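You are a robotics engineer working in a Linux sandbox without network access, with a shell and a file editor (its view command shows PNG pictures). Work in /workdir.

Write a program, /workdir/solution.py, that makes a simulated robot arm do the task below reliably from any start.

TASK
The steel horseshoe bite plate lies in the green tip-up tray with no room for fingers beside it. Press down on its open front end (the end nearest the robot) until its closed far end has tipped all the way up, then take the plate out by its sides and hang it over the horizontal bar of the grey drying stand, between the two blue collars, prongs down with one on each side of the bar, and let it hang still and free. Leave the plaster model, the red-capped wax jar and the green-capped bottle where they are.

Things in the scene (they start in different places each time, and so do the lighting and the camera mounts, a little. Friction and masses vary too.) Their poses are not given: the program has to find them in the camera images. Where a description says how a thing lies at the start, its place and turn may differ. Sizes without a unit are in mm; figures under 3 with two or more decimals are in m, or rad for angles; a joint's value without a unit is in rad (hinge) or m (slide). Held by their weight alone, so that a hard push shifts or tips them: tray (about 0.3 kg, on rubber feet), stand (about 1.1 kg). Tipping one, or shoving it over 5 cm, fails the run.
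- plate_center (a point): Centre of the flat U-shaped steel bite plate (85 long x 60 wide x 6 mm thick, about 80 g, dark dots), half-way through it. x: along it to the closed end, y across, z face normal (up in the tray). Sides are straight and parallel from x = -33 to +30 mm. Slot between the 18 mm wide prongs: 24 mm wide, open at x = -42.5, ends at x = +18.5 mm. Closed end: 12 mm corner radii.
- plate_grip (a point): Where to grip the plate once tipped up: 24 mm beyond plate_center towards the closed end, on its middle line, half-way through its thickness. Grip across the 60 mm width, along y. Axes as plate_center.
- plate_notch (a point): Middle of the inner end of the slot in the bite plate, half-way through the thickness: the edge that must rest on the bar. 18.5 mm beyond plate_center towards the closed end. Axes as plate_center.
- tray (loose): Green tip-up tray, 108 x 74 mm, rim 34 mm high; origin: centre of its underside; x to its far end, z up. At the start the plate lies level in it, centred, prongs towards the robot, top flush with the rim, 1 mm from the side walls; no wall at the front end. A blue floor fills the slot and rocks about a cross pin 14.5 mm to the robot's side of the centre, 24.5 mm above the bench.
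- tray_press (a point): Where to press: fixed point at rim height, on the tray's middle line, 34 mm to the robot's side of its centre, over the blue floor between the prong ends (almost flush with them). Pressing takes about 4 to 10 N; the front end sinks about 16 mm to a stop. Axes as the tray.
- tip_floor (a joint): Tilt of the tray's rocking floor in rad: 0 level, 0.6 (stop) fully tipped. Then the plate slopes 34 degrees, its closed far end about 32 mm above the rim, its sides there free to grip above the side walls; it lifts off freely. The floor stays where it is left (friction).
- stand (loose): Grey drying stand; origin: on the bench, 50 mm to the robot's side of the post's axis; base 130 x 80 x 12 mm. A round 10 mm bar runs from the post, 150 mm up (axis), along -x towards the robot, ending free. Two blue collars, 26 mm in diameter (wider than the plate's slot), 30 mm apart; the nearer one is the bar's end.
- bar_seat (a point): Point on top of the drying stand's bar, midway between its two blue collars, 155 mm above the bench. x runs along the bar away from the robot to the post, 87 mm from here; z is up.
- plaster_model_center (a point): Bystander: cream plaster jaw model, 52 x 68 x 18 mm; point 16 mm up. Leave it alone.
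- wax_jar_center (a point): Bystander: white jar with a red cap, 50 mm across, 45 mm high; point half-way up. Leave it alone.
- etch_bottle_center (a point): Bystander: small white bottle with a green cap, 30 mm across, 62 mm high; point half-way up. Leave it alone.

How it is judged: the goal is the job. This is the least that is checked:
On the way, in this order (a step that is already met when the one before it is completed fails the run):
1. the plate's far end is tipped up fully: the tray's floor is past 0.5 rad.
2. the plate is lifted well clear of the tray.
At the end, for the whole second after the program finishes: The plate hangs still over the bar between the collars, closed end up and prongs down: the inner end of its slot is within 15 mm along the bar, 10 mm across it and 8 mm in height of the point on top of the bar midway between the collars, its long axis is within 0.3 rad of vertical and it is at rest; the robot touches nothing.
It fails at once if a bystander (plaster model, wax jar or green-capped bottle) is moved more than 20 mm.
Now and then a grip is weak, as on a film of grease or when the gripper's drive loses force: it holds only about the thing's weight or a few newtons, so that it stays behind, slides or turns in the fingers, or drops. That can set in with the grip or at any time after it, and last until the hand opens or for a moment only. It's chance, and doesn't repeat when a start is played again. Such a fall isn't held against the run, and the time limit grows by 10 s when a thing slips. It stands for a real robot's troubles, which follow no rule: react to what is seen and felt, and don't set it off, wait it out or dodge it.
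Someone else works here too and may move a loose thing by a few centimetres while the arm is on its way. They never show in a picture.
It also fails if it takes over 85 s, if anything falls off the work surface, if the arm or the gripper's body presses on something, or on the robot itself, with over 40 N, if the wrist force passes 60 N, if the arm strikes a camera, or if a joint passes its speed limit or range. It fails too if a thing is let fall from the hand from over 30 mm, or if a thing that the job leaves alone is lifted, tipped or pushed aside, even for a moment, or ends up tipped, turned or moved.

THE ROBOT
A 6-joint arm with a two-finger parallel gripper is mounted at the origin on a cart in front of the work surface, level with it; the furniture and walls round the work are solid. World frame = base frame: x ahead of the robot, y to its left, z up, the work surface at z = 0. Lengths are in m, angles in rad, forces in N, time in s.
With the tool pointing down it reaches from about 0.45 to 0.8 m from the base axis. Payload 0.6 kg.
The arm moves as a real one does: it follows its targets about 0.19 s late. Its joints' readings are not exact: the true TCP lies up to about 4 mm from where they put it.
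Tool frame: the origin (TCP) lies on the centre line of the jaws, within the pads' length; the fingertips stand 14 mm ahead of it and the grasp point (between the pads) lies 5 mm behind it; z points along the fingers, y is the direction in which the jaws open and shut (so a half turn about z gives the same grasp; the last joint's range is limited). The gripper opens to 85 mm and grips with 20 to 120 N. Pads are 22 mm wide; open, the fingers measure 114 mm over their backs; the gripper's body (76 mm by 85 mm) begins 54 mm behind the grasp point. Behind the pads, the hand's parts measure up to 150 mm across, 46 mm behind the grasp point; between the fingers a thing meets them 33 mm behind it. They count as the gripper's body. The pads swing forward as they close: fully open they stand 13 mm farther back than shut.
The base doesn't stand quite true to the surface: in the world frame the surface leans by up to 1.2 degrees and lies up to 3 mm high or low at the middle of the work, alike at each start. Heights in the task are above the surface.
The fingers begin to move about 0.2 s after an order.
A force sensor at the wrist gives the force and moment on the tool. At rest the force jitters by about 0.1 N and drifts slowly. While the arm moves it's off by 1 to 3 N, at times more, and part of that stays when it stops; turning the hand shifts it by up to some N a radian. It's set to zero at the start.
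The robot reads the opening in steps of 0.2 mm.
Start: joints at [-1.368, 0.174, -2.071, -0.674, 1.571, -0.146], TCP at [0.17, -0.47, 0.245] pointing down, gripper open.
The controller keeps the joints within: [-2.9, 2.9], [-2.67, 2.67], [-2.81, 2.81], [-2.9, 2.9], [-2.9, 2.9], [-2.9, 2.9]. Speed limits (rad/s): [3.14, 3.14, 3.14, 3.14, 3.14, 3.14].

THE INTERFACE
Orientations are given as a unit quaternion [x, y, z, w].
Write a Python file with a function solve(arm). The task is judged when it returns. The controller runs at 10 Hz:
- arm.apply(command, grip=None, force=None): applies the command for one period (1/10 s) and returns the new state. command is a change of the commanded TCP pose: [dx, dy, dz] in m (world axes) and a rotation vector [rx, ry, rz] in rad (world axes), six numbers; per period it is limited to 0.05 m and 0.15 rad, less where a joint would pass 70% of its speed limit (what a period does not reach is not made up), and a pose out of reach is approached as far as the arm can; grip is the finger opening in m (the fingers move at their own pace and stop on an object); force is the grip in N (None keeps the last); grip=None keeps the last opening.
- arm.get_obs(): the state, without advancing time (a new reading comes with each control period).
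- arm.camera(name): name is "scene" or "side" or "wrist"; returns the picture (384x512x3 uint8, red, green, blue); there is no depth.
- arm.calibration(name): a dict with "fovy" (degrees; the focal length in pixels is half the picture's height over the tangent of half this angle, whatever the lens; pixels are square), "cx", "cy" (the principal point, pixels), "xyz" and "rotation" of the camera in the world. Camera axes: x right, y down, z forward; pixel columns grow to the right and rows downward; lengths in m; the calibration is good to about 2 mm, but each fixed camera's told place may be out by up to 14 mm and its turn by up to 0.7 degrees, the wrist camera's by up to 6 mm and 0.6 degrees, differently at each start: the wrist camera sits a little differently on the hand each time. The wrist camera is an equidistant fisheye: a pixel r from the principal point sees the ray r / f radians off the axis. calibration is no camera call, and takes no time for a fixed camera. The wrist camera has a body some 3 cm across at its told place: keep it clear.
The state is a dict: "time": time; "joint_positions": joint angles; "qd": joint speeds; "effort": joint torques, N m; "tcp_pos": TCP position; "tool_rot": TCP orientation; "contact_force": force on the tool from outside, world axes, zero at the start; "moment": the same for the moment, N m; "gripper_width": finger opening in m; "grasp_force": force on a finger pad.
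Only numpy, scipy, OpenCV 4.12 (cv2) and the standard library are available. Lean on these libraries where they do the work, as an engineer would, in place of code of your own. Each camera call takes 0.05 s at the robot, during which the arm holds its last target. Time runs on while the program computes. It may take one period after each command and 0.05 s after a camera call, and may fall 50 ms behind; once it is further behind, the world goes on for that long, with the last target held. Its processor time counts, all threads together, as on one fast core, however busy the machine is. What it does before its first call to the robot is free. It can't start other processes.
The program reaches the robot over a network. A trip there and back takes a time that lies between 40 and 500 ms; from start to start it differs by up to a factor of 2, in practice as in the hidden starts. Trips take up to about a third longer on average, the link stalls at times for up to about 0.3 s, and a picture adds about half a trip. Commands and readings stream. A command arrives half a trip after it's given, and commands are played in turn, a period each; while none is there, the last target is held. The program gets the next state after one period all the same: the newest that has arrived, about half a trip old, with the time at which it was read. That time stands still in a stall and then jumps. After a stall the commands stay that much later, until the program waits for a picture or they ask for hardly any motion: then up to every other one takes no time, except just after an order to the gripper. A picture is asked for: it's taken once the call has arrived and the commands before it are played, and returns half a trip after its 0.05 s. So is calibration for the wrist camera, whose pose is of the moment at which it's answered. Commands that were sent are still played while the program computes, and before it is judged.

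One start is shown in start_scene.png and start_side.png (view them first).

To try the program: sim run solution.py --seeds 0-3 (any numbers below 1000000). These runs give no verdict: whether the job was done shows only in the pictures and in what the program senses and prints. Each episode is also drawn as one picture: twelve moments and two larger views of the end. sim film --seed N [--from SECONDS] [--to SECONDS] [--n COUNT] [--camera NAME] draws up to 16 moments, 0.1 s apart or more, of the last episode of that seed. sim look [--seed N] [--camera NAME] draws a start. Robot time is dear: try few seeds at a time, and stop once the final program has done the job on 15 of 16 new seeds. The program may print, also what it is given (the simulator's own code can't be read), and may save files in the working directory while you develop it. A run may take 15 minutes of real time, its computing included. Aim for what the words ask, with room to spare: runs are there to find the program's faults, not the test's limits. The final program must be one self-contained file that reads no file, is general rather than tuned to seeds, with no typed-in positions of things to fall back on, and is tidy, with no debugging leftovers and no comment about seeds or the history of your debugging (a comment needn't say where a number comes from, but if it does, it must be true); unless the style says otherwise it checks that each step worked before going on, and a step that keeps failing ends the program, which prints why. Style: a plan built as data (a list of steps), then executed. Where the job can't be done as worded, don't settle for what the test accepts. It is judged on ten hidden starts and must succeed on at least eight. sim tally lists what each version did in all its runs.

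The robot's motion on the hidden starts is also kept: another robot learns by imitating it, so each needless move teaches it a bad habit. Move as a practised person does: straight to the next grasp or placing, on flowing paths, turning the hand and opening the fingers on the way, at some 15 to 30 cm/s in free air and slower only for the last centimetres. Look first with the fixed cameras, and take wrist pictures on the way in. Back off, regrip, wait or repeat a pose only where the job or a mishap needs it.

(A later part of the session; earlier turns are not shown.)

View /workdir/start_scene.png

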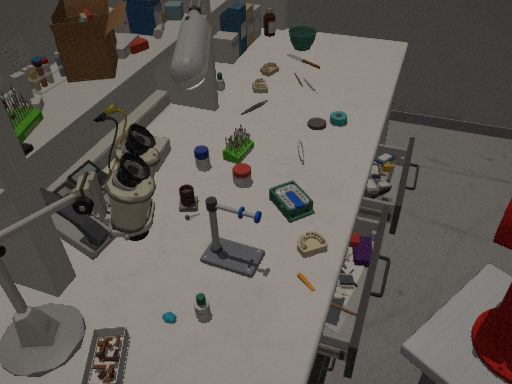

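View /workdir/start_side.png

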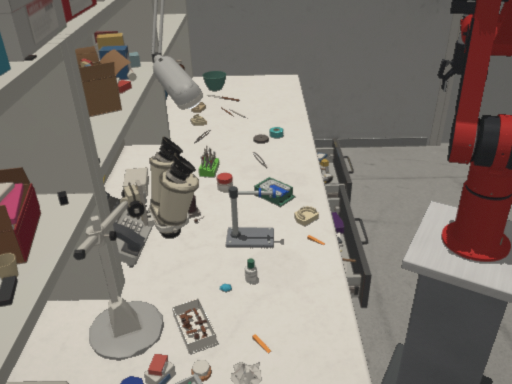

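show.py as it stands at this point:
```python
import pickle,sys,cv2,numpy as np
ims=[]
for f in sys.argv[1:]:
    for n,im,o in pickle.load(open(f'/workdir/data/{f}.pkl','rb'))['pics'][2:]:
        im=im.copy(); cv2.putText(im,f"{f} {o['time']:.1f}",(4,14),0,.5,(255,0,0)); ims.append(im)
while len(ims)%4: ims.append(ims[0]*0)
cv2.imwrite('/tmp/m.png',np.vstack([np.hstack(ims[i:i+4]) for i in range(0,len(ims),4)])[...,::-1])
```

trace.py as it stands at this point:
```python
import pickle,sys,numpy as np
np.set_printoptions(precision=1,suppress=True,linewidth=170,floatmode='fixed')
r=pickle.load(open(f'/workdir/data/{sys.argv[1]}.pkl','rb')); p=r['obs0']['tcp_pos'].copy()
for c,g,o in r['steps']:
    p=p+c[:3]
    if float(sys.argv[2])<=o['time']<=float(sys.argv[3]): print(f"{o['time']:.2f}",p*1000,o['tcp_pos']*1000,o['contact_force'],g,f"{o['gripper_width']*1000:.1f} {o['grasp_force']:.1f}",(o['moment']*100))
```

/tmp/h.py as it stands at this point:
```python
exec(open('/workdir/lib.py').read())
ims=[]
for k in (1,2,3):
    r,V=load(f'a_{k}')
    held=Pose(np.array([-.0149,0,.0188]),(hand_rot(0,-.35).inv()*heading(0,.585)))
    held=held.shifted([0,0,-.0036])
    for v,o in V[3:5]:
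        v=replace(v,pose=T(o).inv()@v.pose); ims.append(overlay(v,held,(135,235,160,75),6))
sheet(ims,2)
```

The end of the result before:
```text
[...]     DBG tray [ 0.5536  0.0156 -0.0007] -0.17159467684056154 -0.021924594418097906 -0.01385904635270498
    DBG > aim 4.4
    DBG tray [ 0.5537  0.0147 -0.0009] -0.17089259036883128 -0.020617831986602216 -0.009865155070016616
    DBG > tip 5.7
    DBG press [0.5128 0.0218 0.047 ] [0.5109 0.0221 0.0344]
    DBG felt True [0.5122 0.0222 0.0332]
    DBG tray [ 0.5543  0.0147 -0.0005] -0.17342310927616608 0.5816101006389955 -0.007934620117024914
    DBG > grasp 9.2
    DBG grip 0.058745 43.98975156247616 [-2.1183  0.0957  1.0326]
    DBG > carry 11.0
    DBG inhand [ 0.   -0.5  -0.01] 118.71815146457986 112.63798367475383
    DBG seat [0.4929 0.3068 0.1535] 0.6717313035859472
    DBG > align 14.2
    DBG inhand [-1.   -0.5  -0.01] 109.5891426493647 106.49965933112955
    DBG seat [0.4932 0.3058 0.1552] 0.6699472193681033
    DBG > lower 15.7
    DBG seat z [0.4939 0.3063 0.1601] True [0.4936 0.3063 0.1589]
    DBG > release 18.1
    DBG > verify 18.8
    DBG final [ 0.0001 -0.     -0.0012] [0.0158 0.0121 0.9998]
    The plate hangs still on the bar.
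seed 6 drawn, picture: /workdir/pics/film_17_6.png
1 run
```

```bash
cd /workdir; python3 show.py b_4; python3 trace.py b_5 9.4 11; for k in 4 5 6; do python3 -c "
import pickle,numpy as np
r=pickle.load(open('data/b_$k.pkl','rb'));qd=np.abs([s[2]['qd'] for s in r['steps']]); i=qd.max(1).argmax(); print(qd[i].round(2),r['steps'][i][2]['time'])"; done
```

View /tmp/m.png

```text
9.45 [584.7 -39.3  47.5] [582.2 -39.8  58.2] [-0.1 -0.1 -0.1] None 78.0 0.0 [-11.2 -25.7  -0.2]
9.55 [584.7 -39.3  47.5] [583.4 -40.3  53.8] [ 0.6 -0.5 -0.4] 0.052000000000000005 78.0 0.0 [-12.1 -27.8  -0.4]
9.65 [584.7 -39.3  47.5] [583.7 -40.3  50.1] [ 0.8 -0.7  0.5] 0.052000000000000005 78.0 0.0 [ -9.8 -28.4  -1.1]
9.75 [584.7 -39.3  47.5] [584.2 -40.3  49.0] [ 0.3 -0.6 -0.1] 0.052000000000000005 78.0 0.0 [-11.0 -25.9  -0.4]
9.85 [584.7 -39.3  47.5] [584.8 -40.4  49.0] [ 0.4 -0.3  0.5] 0.052000000000000005 65.3 0.0 [-10.0 -26.3  -1.4]
9.95 [584.7 -39.3  47.5] [585.3 -40.5  49.4] [-0.2 -0.3  0.8] 0.052000000000000005 58.7 43.9 [ -6.8 -10.4  -1.6]
10.05 [584.7 -39.3  47.5] [585.2 -40.4  49.1] [-0.2 -0.1  3.8] 0.052000000000000005 58.7 44.2 [ 0.7 16.8 -3.1]
10.15 [584.7 -39.3  51.3] [585.2 -40.4  49.1] [-0.4 -0.1  3.0] None 58.7 44.1 [-2.2 14.9 -2.8]
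10.25 [584.7 -39.3  60.1] [585.2 -40.4  49.1] [-0.1 -0.4  3.1] None 58.7 44.1 [-3.6  8.4 -3.1]
10.35 [584.5 -39.0  74.0] [584.8 -40.5  49.7] [ 2.1 -0.7 -0.5] None 58.7 43.9 [-26.1 -68.0  -2.4]
10.45 [583.9 -37.8  93.0] [582.9 -40.0  53.9] [-0.8  0.6 -1.9] None 58.7 43.8 [-13.6 -32.8  -0.5]
10.55 [582.1 -34.6 116.1] [583.4 -40.2  64.8] [-0.2 -0.2 -1.5] None 58.7 43.8 [-16.8 -36.4   0.5]
10.65 [579.4 -29.7 136.0] [584.1 -40.2  80.9] [ 0.2  0.6 -2.2] None 58.7 43.8 [-16.2 -37.4  -0.3]
10.75 [576.2 -23.9 151.6] [583.3 -38.5 100.2] [ 1.0  0.7 -2.1] None 58.7 43.8 [-17.6 -31.5   1.8]
10.85 [572.6 -17.5 164.8] [583.3 -35.2 122.1] [ 1.1 -0.9 -0.5] None 58.7 43.8 [-16.1 -33.6   0.3]
10.95 [568.5 -10.2 176.5] [580.1 -30.1 140.2] [ 0.3  0.4 -0.2] None 58.7 43.8 [-14.2 -28.9  -0.2]
[0.08 0.68 0.52 1.95 0.19 0.03] 19.7833
[0.05 0.97 0.39 2.1  0.13 0.  ] 18.6
[0.09 0.58 0.55 1.87 0.22 0.03] 19.8833
```

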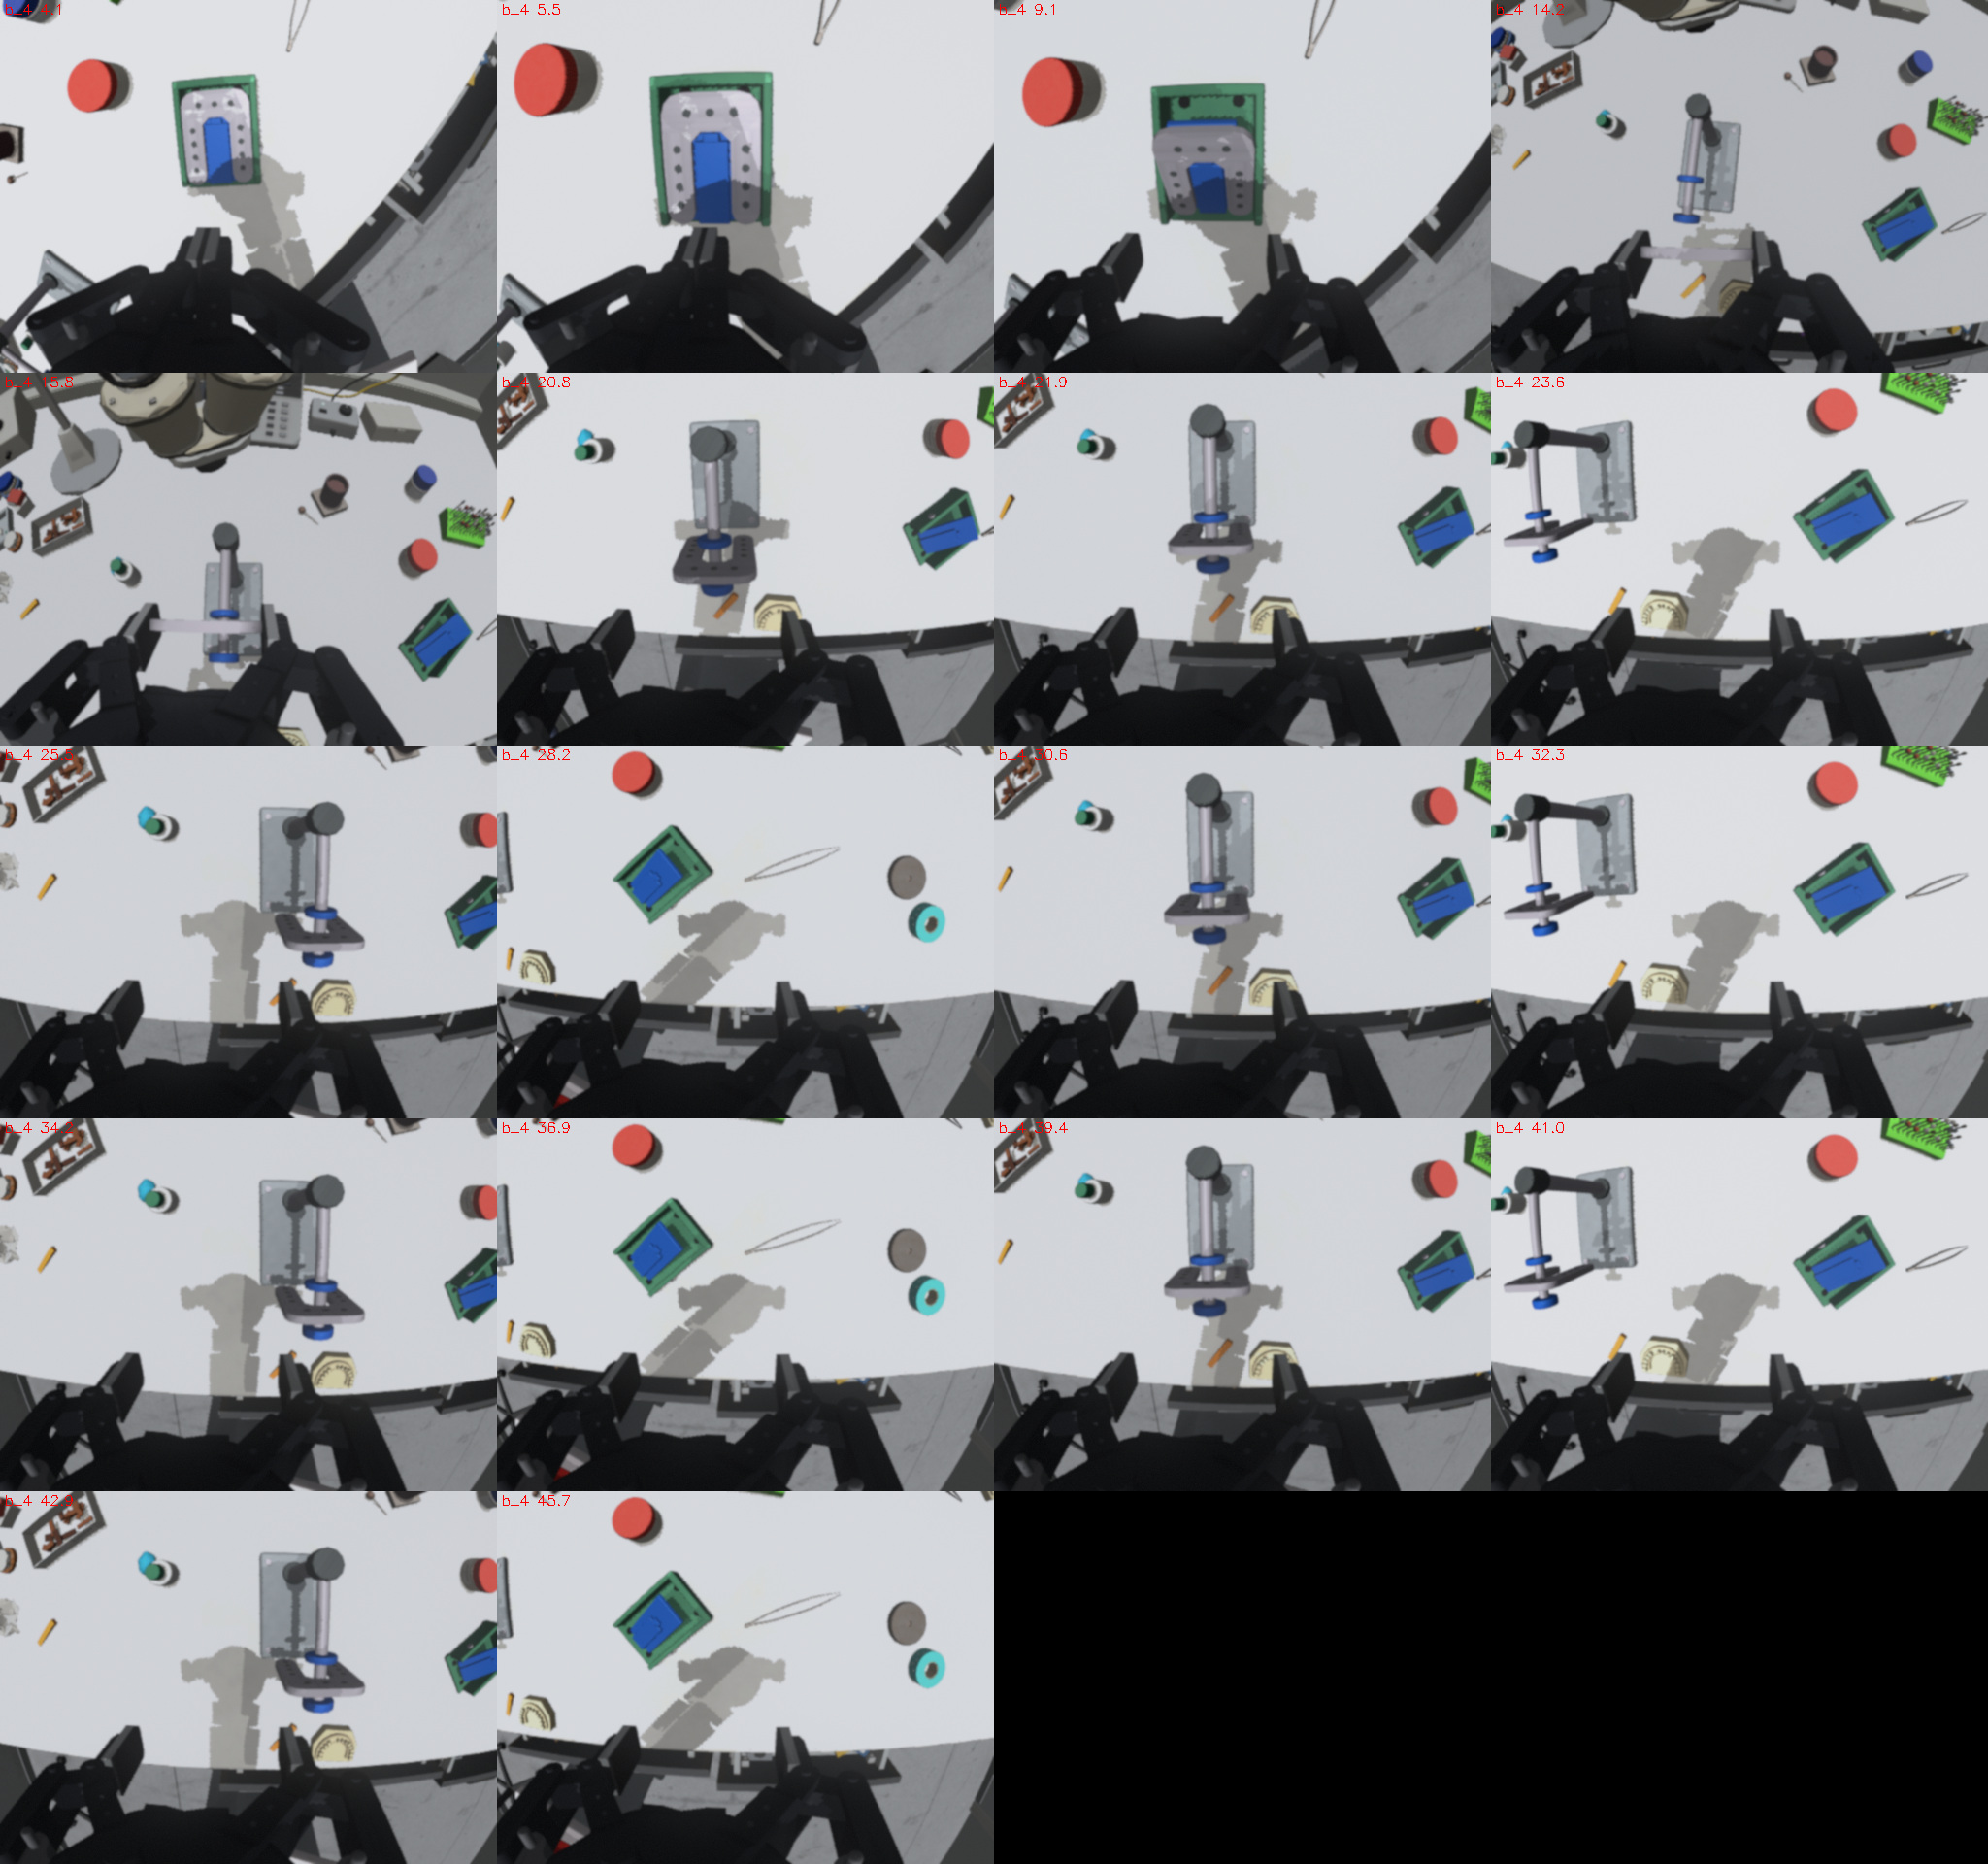

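```bash
cd /workdir; cat > /tmp/h.py <<'E'
exec(open('/workdir/lib.py').read())
ims=[]
for n,k in (('b_4',5),('b_4',6),('b_5',5),('b_6',5),('a_3',8),('a_1',6)):
    r,V=load(n); v=V[k][0]; big=overlay(v,None,(150,140,130,110),5)
    for p in (find_dots(v.image)-[150,140]+.5)*5: cv2.circle(big,tuple(p.astype(int)),2,(255,0,0),-1)
    ims.append(big)
sheet(ims,3)
E
OMP_NUM_THREADS=1 python3 /tmp/h.py
```

View /tmp/m.png

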